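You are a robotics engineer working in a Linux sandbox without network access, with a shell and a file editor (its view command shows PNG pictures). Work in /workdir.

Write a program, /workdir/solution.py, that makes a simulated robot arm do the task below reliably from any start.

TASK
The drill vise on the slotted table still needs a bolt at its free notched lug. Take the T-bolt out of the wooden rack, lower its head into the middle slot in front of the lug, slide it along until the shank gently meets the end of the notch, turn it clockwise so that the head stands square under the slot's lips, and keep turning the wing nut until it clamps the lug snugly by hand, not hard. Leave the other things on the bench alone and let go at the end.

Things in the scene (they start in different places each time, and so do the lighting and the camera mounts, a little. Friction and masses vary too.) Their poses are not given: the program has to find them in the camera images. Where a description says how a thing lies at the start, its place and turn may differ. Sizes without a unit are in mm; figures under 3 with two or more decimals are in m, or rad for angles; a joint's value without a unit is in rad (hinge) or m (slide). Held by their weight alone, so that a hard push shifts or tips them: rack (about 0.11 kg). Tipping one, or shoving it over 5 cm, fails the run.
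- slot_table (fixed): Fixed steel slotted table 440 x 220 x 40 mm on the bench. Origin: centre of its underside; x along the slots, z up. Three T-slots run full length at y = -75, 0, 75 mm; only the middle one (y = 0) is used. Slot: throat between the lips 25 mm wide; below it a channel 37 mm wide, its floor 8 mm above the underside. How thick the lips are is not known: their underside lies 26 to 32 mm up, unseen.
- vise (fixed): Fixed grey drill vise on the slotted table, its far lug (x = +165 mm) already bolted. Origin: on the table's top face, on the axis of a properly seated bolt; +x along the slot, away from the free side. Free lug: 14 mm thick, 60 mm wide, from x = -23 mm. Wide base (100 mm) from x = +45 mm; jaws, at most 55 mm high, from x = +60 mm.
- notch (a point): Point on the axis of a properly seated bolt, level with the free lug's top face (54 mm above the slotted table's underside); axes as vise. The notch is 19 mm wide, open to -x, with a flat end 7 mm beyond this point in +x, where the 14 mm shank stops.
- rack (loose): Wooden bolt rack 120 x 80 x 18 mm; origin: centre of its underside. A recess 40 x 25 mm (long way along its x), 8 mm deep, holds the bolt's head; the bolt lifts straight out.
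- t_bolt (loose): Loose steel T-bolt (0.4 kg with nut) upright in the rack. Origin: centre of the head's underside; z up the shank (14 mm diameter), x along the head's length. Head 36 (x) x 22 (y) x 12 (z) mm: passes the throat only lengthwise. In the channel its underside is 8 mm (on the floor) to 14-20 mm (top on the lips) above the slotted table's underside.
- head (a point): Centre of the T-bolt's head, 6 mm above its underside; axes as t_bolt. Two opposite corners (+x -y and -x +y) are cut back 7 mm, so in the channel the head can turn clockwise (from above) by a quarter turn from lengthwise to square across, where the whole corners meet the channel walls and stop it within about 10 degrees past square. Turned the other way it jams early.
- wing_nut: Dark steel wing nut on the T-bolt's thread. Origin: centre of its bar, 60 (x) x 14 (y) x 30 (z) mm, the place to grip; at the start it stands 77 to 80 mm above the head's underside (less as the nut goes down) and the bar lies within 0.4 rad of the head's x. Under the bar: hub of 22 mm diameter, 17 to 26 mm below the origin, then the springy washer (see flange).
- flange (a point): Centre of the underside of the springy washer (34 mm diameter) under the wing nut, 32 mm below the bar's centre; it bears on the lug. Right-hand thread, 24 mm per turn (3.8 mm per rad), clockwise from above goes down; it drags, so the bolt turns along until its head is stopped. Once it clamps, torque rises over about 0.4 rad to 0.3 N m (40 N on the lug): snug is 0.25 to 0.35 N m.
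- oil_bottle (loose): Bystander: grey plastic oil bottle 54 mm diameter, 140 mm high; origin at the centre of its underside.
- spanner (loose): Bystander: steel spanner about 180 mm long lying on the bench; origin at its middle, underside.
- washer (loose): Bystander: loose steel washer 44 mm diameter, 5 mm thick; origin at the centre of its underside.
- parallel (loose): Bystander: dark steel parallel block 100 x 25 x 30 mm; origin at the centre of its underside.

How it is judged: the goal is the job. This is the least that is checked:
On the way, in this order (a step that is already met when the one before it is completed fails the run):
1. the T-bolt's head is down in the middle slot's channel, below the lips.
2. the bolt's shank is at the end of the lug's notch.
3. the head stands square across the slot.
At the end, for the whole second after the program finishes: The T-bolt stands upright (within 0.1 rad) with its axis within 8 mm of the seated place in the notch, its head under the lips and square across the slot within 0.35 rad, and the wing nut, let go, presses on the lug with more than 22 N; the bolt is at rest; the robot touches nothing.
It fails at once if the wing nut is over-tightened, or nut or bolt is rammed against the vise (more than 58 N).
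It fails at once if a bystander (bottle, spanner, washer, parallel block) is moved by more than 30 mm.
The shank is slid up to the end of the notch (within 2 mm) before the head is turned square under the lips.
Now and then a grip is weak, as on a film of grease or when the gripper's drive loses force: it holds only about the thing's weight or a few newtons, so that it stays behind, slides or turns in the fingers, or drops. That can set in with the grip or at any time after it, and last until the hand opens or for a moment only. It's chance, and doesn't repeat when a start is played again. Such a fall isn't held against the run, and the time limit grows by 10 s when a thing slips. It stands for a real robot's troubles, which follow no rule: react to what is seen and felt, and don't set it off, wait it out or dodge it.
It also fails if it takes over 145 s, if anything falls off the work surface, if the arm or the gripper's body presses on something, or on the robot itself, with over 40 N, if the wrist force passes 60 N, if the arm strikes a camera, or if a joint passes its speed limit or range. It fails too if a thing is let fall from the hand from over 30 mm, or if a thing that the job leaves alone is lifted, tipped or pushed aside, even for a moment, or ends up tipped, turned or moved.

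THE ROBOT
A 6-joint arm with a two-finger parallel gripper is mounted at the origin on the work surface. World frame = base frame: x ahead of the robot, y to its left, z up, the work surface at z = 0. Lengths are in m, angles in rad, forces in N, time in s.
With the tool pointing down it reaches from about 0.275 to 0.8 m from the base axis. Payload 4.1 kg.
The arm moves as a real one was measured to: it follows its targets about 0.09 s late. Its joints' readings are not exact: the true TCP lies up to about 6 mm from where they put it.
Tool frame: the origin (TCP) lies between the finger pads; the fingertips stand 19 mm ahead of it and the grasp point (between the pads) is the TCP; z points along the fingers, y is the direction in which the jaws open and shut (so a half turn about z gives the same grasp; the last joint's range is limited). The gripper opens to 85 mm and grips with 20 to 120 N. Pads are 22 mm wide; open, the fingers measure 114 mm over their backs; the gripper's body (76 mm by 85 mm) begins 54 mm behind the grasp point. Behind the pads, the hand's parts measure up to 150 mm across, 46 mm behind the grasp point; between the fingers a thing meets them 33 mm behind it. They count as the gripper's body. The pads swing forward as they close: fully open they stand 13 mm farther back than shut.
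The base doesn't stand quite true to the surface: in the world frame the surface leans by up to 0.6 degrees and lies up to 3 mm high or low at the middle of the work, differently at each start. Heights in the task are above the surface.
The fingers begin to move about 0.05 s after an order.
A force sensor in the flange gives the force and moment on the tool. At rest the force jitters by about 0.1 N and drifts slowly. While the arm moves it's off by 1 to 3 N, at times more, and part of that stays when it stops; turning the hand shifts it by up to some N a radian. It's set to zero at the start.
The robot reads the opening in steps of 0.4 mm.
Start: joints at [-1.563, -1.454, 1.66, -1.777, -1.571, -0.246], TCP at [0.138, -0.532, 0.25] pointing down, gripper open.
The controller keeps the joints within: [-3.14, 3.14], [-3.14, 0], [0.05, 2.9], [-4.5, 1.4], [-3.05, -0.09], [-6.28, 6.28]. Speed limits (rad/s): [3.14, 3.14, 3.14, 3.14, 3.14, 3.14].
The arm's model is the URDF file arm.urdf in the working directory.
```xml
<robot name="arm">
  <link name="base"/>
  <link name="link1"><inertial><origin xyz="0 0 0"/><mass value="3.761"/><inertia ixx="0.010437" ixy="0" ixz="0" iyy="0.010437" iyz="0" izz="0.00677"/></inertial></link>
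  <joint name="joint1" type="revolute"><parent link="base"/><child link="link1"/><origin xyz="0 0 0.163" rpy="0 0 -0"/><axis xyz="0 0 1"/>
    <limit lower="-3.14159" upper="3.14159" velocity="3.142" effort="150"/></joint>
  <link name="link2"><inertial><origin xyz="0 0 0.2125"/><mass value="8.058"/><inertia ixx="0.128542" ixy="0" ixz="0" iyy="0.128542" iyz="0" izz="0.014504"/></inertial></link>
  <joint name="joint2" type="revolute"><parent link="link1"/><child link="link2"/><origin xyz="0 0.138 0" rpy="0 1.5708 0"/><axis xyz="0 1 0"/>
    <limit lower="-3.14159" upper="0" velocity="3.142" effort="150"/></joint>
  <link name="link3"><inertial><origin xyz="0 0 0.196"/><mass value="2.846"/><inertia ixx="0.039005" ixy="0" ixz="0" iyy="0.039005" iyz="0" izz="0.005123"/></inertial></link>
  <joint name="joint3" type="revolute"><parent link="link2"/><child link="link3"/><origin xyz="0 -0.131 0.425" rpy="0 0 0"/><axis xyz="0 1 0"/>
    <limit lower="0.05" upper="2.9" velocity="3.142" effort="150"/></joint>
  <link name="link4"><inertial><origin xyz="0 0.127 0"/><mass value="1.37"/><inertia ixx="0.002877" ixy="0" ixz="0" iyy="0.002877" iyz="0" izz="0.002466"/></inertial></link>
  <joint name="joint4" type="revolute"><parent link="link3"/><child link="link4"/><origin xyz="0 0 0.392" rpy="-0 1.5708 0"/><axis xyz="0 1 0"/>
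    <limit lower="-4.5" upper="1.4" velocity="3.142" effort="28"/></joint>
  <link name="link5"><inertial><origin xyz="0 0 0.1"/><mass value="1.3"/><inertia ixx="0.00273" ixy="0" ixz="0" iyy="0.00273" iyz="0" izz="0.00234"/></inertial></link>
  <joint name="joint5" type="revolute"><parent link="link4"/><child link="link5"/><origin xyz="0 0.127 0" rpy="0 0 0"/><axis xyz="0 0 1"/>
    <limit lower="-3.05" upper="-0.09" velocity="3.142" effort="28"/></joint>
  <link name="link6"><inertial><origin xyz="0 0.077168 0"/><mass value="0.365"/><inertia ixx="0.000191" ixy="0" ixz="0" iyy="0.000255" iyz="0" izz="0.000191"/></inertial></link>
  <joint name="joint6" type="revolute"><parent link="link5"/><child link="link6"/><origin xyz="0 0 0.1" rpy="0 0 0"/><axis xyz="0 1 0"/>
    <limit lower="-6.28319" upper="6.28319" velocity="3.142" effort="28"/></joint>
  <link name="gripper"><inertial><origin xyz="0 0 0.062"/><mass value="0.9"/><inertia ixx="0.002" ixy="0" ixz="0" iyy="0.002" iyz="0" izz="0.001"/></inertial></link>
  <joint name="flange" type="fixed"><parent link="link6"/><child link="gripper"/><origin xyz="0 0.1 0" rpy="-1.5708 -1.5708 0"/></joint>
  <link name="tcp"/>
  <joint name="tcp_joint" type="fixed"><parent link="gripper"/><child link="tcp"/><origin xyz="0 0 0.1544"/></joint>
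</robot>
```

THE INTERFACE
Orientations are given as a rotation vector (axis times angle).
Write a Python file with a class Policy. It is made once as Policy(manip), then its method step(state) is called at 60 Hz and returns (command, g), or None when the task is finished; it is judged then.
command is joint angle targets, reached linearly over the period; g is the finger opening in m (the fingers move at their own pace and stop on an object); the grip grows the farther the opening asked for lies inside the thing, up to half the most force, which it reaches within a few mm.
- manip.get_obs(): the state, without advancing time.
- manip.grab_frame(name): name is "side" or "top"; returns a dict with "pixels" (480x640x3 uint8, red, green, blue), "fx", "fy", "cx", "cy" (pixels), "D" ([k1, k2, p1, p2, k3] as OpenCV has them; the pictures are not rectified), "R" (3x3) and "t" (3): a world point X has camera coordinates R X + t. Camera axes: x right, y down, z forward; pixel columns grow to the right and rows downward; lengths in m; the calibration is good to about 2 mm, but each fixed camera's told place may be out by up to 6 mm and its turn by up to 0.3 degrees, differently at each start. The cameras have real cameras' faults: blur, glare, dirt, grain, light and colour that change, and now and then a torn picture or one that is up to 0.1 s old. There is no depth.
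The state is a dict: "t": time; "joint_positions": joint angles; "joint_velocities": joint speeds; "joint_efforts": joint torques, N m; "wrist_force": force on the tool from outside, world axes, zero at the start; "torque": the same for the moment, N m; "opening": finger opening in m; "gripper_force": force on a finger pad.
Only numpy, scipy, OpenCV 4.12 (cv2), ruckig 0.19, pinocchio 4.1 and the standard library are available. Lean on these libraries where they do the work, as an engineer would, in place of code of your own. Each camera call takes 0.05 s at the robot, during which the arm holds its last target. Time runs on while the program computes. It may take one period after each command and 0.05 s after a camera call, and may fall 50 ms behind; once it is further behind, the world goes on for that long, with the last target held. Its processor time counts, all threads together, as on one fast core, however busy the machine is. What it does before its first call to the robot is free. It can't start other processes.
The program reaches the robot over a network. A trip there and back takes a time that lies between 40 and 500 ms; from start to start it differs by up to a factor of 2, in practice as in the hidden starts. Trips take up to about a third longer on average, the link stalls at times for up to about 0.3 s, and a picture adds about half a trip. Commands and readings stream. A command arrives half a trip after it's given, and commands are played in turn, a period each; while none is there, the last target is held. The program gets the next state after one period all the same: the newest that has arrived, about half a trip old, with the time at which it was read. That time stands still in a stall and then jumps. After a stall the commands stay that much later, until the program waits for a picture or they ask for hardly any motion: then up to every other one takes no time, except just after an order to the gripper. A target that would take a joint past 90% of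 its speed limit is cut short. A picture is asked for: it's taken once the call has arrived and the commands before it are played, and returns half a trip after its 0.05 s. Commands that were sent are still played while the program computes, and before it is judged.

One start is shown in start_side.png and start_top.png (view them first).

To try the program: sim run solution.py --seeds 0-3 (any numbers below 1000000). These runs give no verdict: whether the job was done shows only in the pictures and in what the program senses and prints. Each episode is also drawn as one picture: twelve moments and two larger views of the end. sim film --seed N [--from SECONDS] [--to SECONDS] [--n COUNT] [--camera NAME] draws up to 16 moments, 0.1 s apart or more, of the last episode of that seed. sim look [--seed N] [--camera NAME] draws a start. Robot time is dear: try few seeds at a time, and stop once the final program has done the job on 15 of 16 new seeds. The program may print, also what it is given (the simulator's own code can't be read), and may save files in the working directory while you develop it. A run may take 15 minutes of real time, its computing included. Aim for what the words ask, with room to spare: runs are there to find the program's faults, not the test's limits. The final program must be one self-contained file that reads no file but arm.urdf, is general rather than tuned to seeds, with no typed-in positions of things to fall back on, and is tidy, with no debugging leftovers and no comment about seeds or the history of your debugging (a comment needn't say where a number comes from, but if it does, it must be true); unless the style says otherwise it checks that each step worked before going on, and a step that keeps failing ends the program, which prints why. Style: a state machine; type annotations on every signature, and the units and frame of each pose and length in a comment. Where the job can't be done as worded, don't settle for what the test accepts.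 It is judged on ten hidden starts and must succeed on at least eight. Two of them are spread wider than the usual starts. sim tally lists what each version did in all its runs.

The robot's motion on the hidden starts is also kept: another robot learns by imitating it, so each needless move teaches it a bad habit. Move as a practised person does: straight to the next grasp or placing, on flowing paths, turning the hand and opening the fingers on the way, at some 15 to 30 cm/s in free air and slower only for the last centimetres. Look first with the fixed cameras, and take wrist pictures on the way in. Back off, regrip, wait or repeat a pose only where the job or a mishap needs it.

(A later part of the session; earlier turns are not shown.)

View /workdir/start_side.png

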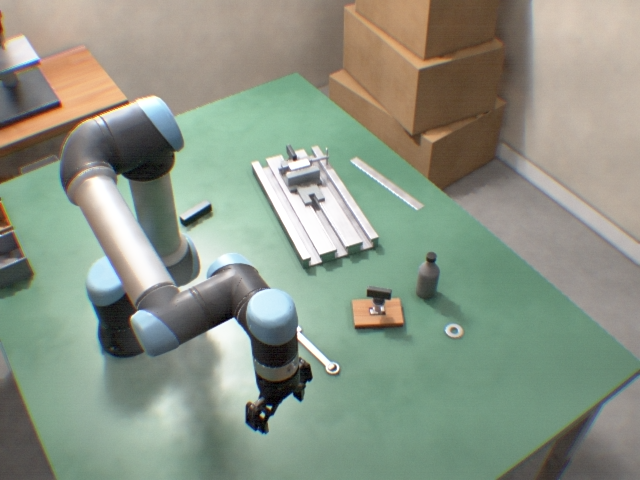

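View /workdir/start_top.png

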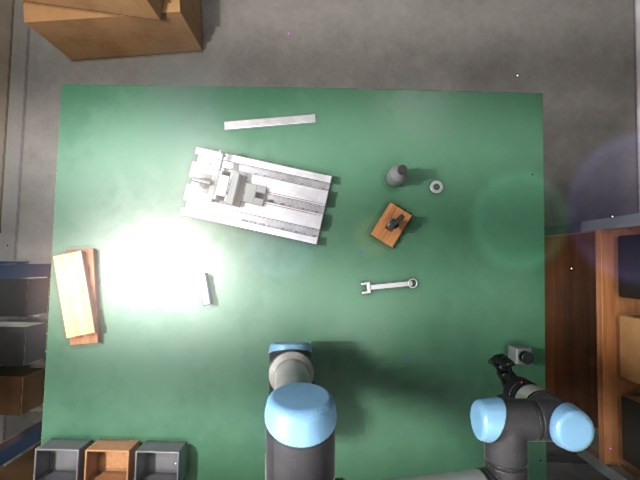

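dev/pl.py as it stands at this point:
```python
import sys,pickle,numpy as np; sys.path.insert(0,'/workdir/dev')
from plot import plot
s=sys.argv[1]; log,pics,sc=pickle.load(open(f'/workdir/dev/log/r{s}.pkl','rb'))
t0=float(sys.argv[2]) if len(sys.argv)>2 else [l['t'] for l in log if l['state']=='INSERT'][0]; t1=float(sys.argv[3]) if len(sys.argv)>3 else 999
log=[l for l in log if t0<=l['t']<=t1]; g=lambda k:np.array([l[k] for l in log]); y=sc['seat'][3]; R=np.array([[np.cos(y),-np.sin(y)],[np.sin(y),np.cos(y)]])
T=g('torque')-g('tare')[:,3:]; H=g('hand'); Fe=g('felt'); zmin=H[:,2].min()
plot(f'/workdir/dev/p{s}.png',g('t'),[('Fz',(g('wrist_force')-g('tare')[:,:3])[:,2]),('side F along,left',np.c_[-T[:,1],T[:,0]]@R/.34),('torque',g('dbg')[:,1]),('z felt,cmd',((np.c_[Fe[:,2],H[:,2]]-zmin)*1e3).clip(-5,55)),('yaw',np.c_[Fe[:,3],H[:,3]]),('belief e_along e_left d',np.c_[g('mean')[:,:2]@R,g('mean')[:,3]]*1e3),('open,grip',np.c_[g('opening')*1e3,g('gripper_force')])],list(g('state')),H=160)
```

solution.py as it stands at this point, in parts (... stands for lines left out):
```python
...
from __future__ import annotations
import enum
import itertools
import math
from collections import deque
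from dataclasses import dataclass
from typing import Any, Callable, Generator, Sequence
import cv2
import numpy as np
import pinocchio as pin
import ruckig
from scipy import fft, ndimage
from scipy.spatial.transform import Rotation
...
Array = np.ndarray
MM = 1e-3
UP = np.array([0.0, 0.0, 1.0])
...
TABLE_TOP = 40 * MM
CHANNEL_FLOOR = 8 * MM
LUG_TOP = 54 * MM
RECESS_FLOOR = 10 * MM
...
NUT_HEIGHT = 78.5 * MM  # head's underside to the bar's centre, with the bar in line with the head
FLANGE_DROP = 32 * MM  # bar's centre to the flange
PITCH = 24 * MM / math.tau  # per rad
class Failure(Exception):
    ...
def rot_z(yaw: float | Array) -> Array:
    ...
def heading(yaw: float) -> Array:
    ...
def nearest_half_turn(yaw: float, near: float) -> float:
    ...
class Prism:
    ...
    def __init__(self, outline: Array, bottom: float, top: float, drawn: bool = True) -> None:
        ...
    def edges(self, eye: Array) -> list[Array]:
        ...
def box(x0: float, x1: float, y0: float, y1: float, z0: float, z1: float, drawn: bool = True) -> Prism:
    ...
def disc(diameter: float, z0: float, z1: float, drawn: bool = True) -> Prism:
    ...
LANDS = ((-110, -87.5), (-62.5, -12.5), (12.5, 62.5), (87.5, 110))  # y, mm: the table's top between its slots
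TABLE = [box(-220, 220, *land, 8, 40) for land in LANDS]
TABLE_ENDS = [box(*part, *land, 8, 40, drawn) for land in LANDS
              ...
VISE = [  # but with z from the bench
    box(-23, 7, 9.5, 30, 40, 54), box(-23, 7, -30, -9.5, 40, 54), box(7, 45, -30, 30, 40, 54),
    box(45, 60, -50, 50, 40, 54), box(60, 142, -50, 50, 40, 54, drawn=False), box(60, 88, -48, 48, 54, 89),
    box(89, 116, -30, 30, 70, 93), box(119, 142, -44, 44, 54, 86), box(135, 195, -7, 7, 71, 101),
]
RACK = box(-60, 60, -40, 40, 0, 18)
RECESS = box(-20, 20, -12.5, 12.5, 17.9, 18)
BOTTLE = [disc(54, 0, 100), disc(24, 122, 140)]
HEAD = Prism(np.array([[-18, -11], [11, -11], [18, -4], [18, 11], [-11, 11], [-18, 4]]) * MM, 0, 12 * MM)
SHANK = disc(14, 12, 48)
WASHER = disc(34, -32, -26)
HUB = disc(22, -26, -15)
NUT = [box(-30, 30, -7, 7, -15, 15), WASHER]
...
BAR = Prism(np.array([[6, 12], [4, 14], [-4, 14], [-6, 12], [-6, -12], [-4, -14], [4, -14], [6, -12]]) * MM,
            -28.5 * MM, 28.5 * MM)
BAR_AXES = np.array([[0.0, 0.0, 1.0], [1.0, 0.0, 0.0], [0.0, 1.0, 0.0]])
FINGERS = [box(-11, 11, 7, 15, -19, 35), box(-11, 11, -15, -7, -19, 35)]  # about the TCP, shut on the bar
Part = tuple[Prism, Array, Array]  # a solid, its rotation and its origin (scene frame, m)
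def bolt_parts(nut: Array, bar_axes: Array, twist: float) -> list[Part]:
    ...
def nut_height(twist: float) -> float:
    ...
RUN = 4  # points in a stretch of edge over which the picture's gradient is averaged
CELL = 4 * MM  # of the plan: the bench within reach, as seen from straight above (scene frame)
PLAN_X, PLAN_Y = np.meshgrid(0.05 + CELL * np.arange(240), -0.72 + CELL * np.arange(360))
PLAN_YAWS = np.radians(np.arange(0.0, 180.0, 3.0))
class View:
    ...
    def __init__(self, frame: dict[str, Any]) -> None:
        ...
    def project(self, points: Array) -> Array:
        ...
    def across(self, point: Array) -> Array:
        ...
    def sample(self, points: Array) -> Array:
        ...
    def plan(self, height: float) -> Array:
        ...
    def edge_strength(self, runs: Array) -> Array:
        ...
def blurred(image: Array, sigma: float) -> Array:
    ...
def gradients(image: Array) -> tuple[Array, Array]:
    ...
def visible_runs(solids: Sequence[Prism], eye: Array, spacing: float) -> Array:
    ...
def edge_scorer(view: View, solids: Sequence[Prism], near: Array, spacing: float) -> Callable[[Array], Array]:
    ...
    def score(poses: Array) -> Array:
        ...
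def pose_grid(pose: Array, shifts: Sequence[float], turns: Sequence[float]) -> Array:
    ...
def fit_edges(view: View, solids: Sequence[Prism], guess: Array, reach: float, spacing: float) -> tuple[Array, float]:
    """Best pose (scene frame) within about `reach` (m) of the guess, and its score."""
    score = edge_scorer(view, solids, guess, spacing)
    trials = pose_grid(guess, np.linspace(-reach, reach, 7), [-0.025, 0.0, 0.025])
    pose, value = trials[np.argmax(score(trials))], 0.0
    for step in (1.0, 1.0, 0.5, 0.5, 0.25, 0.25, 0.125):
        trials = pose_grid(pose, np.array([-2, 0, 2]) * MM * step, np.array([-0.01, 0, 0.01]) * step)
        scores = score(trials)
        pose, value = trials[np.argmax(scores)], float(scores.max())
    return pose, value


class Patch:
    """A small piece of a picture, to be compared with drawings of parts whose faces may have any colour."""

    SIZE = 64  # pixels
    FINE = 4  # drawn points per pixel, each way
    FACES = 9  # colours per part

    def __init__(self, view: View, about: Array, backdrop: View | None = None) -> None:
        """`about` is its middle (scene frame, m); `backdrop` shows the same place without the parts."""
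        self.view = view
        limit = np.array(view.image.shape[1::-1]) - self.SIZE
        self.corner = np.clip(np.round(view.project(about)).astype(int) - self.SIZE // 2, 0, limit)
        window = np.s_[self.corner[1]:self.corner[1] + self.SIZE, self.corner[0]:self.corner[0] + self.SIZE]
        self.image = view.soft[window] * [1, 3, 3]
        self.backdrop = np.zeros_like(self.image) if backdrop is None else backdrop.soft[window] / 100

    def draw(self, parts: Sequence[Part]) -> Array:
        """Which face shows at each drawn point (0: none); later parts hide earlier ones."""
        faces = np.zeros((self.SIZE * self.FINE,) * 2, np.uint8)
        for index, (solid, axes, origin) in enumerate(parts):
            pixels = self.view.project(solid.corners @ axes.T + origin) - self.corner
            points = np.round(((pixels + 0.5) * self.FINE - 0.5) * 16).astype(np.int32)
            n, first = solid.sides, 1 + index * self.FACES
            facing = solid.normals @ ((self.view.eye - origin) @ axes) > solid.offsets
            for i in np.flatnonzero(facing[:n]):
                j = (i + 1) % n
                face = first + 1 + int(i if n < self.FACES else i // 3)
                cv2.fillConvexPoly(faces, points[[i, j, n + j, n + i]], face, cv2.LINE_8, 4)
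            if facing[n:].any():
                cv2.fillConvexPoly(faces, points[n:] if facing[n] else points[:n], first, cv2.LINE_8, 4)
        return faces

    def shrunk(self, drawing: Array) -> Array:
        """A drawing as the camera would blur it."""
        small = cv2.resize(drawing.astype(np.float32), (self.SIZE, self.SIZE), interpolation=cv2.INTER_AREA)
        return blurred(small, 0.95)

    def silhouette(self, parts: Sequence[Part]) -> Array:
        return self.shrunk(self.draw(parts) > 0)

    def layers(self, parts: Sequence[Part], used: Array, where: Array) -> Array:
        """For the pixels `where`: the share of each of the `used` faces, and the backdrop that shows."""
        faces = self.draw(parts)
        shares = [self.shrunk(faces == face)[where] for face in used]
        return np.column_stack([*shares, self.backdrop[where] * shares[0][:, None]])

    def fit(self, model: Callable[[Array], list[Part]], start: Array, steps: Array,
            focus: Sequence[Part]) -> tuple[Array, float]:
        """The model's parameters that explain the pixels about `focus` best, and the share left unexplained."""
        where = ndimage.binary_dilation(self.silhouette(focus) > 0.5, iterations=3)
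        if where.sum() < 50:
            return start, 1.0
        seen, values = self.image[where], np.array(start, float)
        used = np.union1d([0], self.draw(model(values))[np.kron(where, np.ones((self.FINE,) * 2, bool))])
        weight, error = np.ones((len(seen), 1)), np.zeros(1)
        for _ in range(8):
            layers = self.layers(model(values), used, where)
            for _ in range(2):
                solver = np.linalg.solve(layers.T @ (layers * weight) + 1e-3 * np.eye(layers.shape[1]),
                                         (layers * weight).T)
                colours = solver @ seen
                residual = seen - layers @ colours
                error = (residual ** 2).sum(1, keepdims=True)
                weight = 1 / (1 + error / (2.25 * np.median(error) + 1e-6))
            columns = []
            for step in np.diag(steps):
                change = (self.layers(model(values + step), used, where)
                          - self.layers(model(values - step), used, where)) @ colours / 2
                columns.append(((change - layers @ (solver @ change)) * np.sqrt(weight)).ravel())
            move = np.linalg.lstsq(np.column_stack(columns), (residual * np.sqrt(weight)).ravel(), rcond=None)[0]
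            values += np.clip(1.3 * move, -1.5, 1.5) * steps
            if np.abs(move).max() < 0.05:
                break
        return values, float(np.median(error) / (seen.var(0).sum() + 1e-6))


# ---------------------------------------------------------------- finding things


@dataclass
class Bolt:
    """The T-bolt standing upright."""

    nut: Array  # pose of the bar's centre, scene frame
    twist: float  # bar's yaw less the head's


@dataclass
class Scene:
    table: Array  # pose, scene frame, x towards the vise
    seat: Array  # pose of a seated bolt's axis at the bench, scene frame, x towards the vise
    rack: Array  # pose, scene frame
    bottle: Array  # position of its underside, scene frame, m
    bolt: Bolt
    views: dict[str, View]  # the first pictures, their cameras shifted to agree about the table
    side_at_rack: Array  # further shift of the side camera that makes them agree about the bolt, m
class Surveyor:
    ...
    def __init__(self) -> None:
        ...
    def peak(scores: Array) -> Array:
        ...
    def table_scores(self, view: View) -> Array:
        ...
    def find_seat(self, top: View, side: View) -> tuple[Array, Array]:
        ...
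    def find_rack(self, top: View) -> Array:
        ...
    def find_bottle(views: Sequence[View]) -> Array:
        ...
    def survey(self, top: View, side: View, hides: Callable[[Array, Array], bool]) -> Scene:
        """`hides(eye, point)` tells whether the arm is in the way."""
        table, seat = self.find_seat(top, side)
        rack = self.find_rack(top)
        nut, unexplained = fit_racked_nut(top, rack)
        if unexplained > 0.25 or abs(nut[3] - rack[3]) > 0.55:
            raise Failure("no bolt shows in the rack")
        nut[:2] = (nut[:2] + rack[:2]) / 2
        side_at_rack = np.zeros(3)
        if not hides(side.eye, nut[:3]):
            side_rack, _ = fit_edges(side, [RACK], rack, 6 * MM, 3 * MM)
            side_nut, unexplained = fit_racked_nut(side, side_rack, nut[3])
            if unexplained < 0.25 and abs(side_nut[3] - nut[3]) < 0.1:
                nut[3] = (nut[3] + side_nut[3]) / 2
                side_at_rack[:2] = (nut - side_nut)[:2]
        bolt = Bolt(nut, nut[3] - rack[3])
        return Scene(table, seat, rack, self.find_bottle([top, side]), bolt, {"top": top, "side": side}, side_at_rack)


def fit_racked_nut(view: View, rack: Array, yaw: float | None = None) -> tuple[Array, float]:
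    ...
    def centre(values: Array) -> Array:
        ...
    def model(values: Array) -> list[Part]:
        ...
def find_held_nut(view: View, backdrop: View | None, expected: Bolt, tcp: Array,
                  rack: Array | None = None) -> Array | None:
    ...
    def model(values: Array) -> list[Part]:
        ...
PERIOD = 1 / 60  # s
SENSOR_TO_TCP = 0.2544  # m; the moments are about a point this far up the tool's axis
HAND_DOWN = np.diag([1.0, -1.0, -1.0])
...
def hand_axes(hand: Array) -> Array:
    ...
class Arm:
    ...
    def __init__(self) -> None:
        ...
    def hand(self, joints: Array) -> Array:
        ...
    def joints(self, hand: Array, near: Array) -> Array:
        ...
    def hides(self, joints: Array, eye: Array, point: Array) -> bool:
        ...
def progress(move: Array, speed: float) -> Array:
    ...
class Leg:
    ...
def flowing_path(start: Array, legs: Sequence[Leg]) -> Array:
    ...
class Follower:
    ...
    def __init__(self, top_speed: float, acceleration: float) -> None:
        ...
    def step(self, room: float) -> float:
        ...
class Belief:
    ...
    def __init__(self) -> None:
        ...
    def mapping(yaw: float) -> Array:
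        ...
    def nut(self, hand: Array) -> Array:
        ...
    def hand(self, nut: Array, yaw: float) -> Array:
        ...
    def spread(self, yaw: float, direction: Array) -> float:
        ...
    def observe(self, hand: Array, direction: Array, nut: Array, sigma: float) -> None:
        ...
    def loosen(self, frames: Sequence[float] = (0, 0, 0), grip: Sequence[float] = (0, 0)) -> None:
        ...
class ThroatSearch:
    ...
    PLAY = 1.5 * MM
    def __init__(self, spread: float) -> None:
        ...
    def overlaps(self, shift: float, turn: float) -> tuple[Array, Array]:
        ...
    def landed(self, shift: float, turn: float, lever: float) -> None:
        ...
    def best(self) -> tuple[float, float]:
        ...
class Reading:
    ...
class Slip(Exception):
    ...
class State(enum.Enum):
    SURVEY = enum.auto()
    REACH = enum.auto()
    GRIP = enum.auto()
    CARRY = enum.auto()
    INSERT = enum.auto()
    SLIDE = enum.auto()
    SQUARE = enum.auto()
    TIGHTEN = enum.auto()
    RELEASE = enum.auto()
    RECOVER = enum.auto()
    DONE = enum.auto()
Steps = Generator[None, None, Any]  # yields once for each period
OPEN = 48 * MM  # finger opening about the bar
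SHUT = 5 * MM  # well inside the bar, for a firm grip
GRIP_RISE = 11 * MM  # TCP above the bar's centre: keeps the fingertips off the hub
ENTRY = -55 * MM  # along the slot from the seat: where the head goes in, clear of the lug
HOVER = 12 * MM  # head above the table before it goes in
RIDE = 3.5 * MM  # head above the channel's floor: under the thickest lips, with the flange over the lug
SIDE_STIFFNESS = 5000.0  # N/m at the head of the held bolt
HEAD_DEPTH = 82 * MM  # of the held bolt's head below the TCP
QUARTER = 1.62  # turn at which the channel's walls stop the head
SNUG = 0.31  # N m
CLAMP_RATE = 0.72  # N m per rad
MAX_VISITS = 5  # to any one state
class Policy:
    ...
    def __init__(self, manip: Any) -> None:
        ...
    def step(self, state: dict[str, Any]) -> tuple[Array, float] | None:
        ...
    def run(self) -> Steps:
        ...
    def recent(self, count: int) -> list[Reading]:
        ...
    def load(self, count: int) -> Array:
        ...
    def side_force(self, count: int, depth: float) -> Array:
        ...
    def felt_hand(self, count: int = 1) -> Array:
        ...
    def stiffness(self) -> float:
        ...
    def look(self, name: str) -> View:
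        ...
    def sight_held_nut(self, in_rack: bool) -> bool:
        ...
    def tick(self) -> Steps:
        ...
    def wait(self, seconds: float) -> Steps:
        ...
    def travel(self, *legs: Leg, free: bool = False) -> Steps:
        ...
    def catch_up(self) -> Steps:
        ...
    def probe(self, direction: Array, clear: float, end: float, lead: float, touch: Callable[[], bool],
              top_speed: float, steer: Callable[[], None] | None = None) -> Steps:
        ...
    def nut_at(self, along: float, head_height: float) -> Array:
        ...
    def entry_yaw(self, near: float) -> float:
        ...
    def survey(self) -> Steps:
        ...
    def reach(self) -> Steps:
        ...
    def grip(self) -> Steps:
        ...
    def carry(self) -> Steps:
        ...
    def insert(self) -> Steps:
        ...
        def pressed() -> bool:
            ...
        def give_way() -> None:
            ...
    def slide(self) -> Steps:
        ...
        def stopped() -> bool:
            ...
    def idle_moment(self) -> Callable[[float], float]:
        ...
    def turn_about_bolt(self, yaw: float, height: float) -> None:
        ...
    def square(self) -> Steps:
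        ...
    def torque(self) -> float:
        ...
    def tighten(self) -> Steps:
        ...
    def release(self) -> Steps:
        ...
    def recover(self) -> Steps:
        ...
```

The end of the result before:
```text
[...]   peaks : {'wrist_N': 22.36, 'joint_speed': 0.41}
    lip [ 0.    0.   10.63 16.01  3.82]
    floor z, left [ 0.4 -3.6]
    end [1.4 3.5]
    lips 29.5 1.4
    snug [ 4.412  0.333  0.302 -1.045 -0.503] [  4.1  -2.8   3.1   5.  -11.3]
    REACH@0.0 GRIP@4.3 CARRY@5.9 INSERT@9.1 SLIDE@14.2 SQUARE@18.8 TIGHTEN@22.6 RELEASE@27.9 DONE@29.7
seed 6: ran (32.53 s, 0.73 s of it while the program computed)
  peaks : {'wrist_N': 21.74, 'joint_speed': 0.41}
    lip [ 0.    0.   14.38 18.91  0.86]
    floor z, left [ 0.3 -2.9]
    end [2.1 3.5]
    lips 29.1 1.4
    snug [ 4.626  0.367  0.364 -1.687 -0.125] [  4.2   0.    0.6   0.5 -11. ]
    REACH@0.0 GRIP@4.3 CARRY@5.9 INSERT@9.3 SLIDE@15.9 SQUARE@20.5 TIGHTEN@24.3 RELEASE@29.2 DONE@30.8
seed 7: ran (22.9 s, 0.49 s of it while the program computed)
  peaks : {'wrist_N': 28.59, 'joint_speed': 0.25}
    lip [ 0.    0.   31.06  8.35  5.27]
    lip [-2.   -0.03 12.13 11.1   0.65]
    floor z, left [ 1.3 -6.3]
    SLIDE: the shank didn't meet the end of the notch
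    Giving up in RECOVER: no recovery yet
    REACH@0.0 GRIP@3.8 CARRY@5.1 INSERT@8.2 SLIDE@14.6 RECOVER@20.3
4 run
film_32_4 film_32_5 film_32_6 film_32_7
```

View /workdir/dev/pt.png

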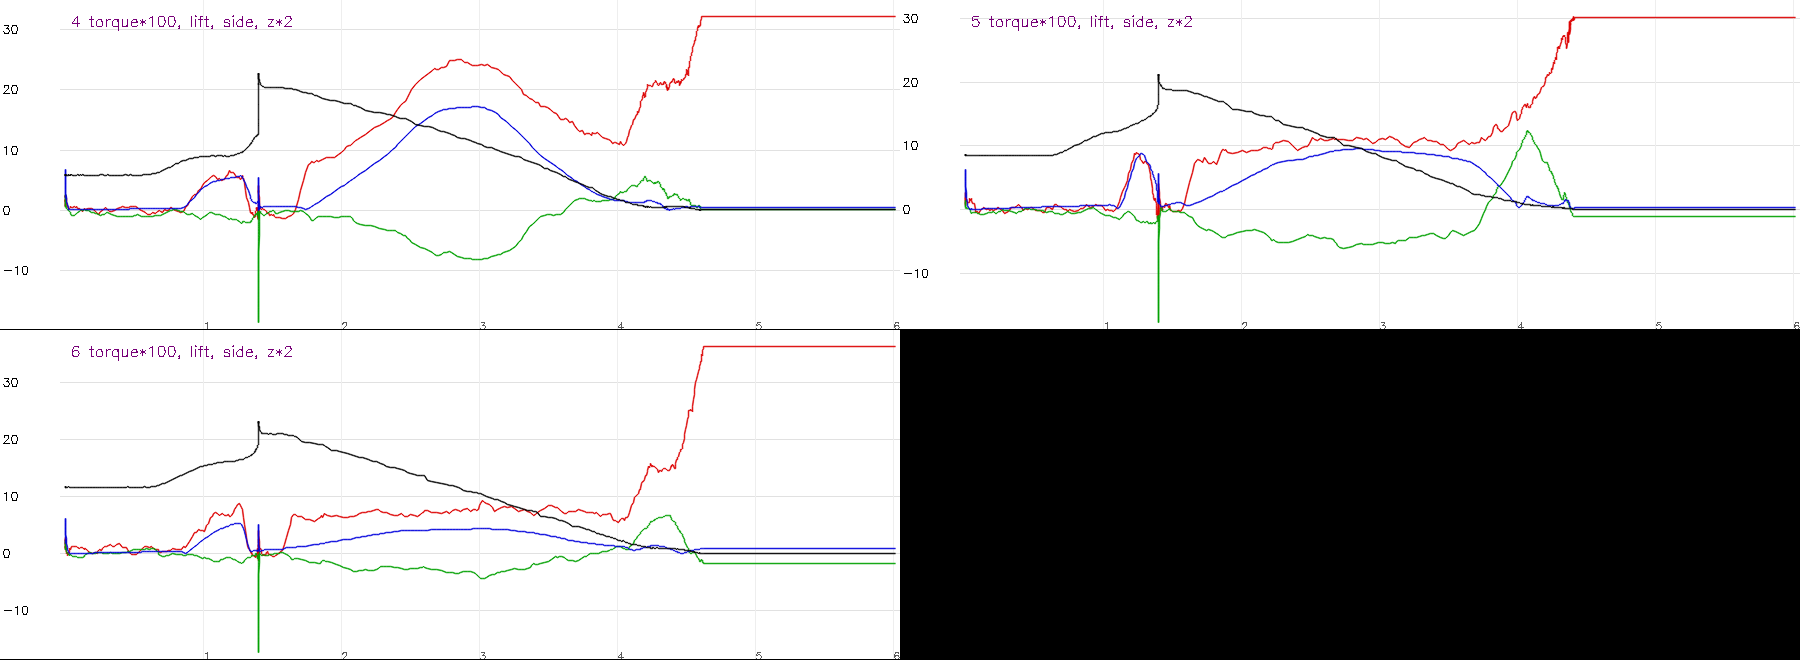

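```bash
cd /workdir; python dev/held.py 4 5 6 7; python dev/pl.py 4 22
```

View /workdir/dev/z1.png

View /workdir/dev/p4.png

```text
4 GRIP [-0.3  2.4] [1.6 2. ] 0.06 [  0.  -0.  -0.  -0. -11.] [-7.9  3.1  0. ]
4 CARRY [-5.6 13.7] [-5.1  7.3] 0.081 [ -1.2  -1.8  -0.    0.7 -11. ] [-7.9  3.1  0. ]
5 GRIP [2.6 4.6] [2.6 1.9] 0.045 [  0.  -0.  -0.  -0. -11.] [0. 0. 0.]
5 CARRY [0.  5.3] [-1.9  2.2] 0.025 [ -0.   -0.3  -0.    1.2 -10.9] [0. 0. 0.]
6 GRIP [2.3 2.5] [0.3 0.6] 0.043 [  0.   0.  -0.  -0. -11.] [-0.4 -3.3  0. ]
6 CARRY [-2.6  5.5] [-0.7  1.2] 0.028 [ -0.1   0.1  -0.    0.2 -11. ] [-0.4 -3.3  0. ]
7 GRIP [-2.5 -2.3] [-0.2 -3. ] 0.049 [ -0.   0.  -0.   0. -11.] [0. 0. 0.]
7 CARRY [-3.9 22.2] [-3.3 20.4] 0.048 [  2.5   2.1   0.    0.4 -11. ] [0. 0. 0.]
```

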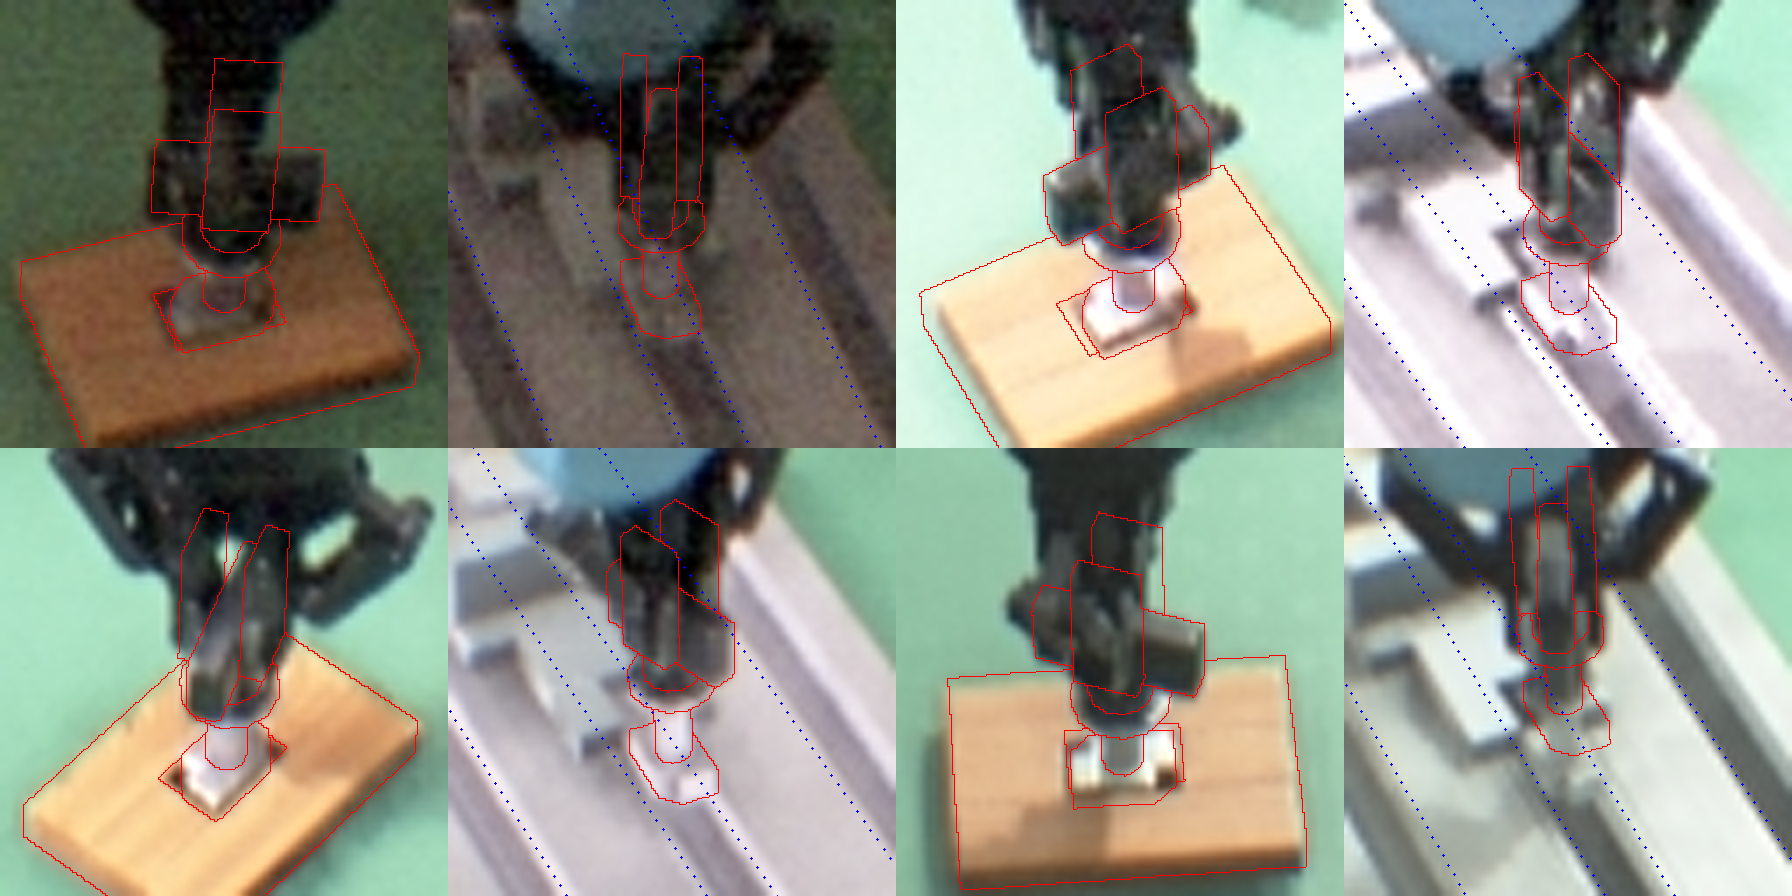

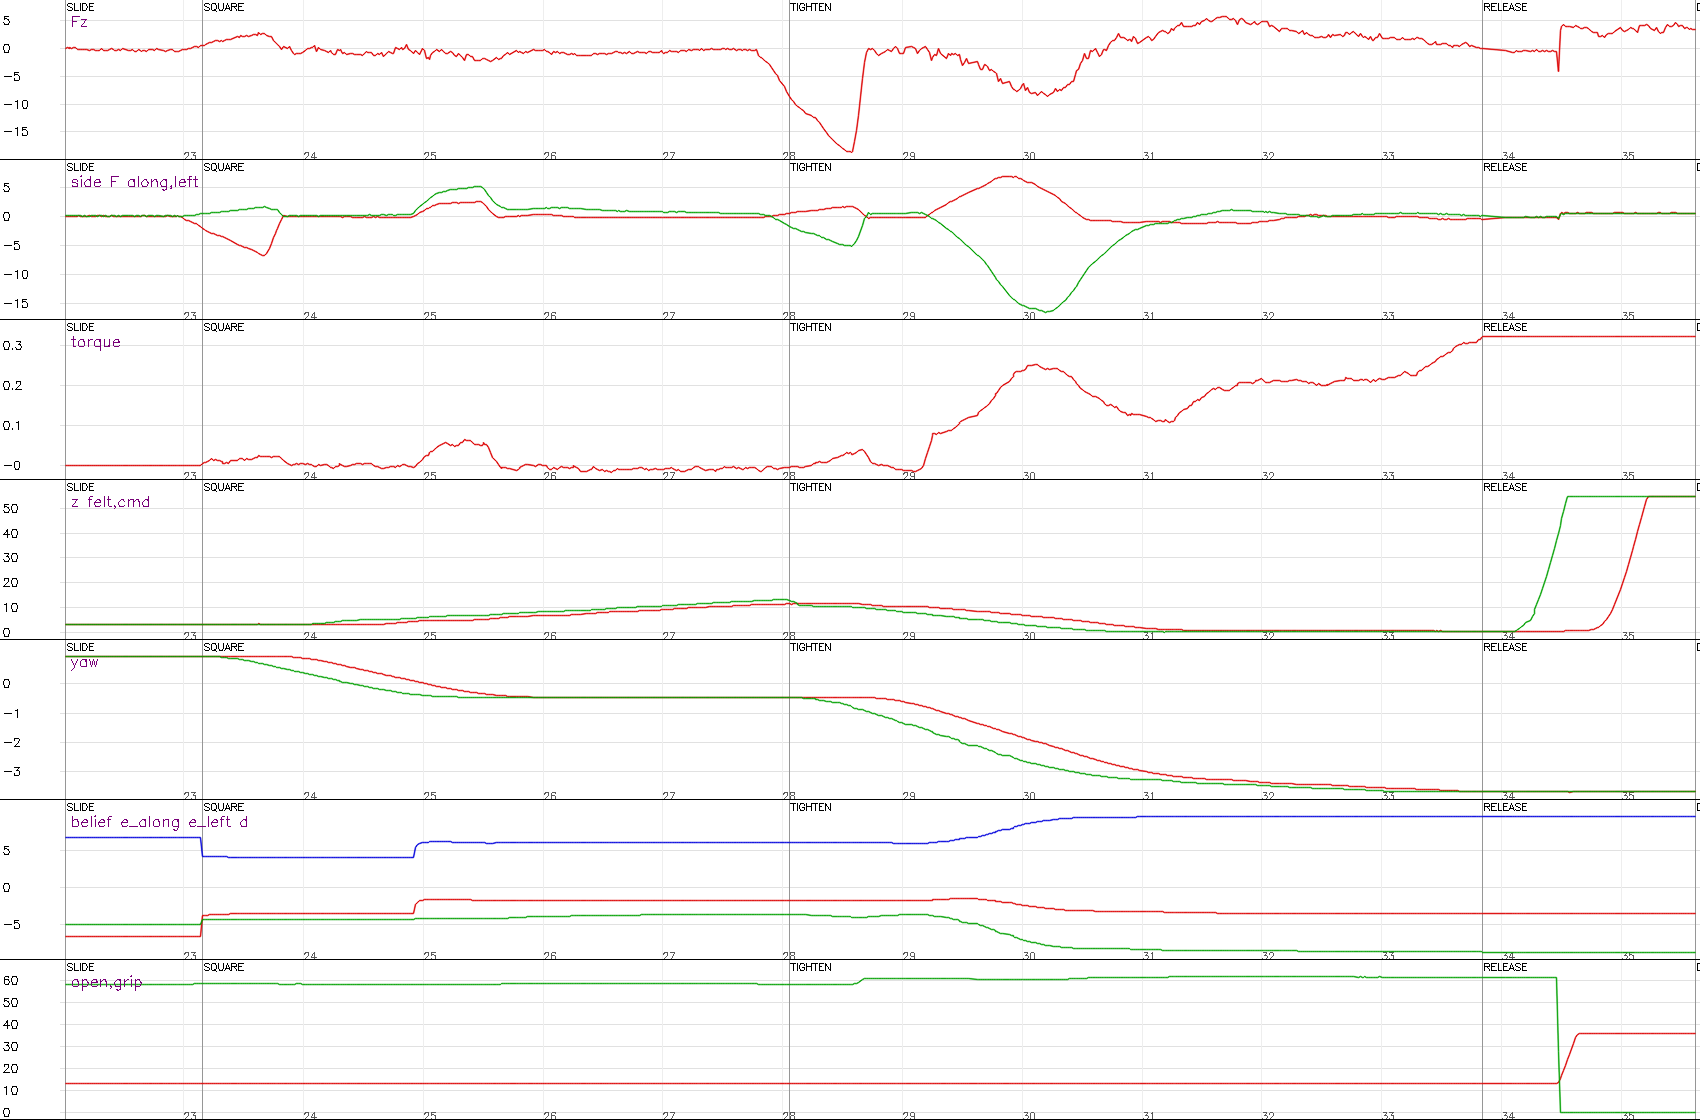

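```bash
cd /workdir; cat > dev/truth.py <<'E'
import pickle,numpy as np,sys
def truth(s):
    log,pics,sc=pickle.load(open(f'/workdir/dev/log/r{s}.pkl','rb'))
    g=lambda k:np.array([l[k] for l in log]); st=list(g('state'))
    if 'RELEASE' not in st or 'RECOVER' in st: return None
    y=sc['seat'][3]; R=np.array([[np.cos(y),-np.sin(y)],[np.sin(y),np.cos(y)]]); Fe=g('felt'); T=g('torque')-g('tare')[:,3:]
    F=np.c_[-T[:,1],T[:,0]]@R/.336; P=(Fe[:,:2]-sc['seat'][:2])@R
    i0=st.index('SQUARE') if 'SQUARE' in st else st.index('TIGHTEN'); i1=st.index('RELEASE'); a=Fe[:,3]-y; tu=Fe[i0,3]-Fe[:,3]
    m=np.zeros(len(st),bool); m[i0:i1]=1; m&=tu>1.3
    k=np.flatnonzero(m); k=k[np.unique((tu[k]*30).astype(int),return_index=True)[1]]
    B=np.c_[-np.ones(len(k)),np.sin(a[k]),np.cos(a[k])]; rhs=-F[k,1]/5500-P[k,1]
    c=np.linalg.solve(B.T@B+np.diag([0,0,3.]),B.T@rhs); el,d,sj=c
    j=st.index('SLIDE'); tw=sc['bolt']['twist']
    # nut(scene)=tcp+off at entry yaw
    off_l=-el+d*np.sin(a[i0])+sj*np.cos(a[i0]); off_a=-(P[i0,0]+F[i0,0]/7000); off_z=.008+.0785+.00382*tw-Fe[j,2]
    return dict(off=np.r_[R@[off_a,off_l],off_z],d=d,s=sj,res=(rhs-B@c).std())
if __name__=='__main__':
    for s in sys.argv[1:]:
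        t=truth(s); print(s,t and {k:np.round(v*1e3,1) for k,v in t.items()})
E
python dev/truth.py 0 1 3 4 5 6 8
cat > dev/hm.py <<'E'
import sys,pickle; sys.path.insert(0,'/workdir')
from solution import *
from truth import truth
def fin(poly,w): return [Prism(np.array(p)*MM,-w*MM,w*MM) for p in (poly,[(-y,z) for y,z in poly[::-1]])]
H=fin([(6.5,-19),(12,-19),(14.5,19),(6.5,19)],11)+fin([(7,14),(14,10),(37,27),(37,36),(8,32)],8)+fin([(8,22),(20,22),(20,85),(8,85)],15)+fin([(28,33),(37,27),(63,69),(53,76)],8)
ims=[]
for s,st in((0,'CARRY'),(0,'GRIP'),(3,'GRIP'),(6,'GRIP'),(8,'CARRY'),(5,'CARRY')):
    log,pics,sc=pickle.load(open(f'/workdir/dev/log/r{s}.pkl','rb')); t=truth(s)
    p=[p for p in pics if p['state']==st][0]; v=View(p['frame']); v.eye=sc['views']['side']+sc['side_at_rack']*(st=='GRIP')
    h=p['hand']; ax=rot_z(h[3])
    nut=h[:3]+t['off'] if st=='CARRY' else h[:3]-log[p['i']+2]['mean'][:3]+[0,0,-.011]+t['d']*ax[:,0]
    tcp=nut+[0,0,.011]-t['d']*ax[:,0]
    patch=Patch(v,tcp)
    im=cv2.resize(((p['frame']['pixels'][patch.corner[1]:,patch.corner[0]:,::-1][:64,:64]/255)**.7*255).astype(np.uint8),None,fx=9,fy=9,interpolation=cv2.INTER_CUBIC)
    patch.FINE=9
    for parts,col in(([(x,ax@BAR_AXES,tcp) for x in H],(0,255,255)),(bolt_parts(nut,ax,p['bolt']['twist']),(0,0,255))):
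        f=patch.draw(parts)>0; im[1:,1:][(f[1:,1:]!=f[:-1,1:])|(f[1:,1:]!=f[1:,:-1])]=col
    ims.append(im)
cv2.imwrite('/workdir/dev/z1.png',np.vstack([np.hstack(ims[i:i+3]) for i in range(0,len(ims),3)]))
E
python dev/hm.py
```

View /workdir/dev/z1.png

```text
0 {'off': array([  0.3,   5.4, -13. ]), 'd': np.float64(2.5), 's': np.float64(-0.2), 'res': np.float64(0.1)}
1 {'off': array([ -5.7,   4. , -10.6]), 'd': np.float64(0.7), 's': np.float64(-0.8), 'res': np.float64(0.2)}
3 {'off': array([ -3.1,  -3.4, -12.6]), 'd': np.float64(3.0), 's': np.float64(0.9), 'res': np.float64(0.1)}
4 {'off': array([ -2.1,   7.8, -10.5]), 'd': np.float64(10.4), 's': np.float64(0.2), 'res': np.float64(0.2)}
5 {'off': array([ -2.7,   5.7, -14.6]), 'd': np.float64(5.8), 's': np.float64(-0.5), 'res': np.float64(0.3)}
6 {'off': array([ -3.8,  -0.4, -11.8]), 'd': np.float64(0.7), 's': np.float64(-0.2), 'res': np.float64(0.1)}
8 {'off': array([ -6.1,  -3.5, -10.1]), 'd': np.float64(3.9), 's': np.float64(0.9), 'res': np.float64(0.1)}
```

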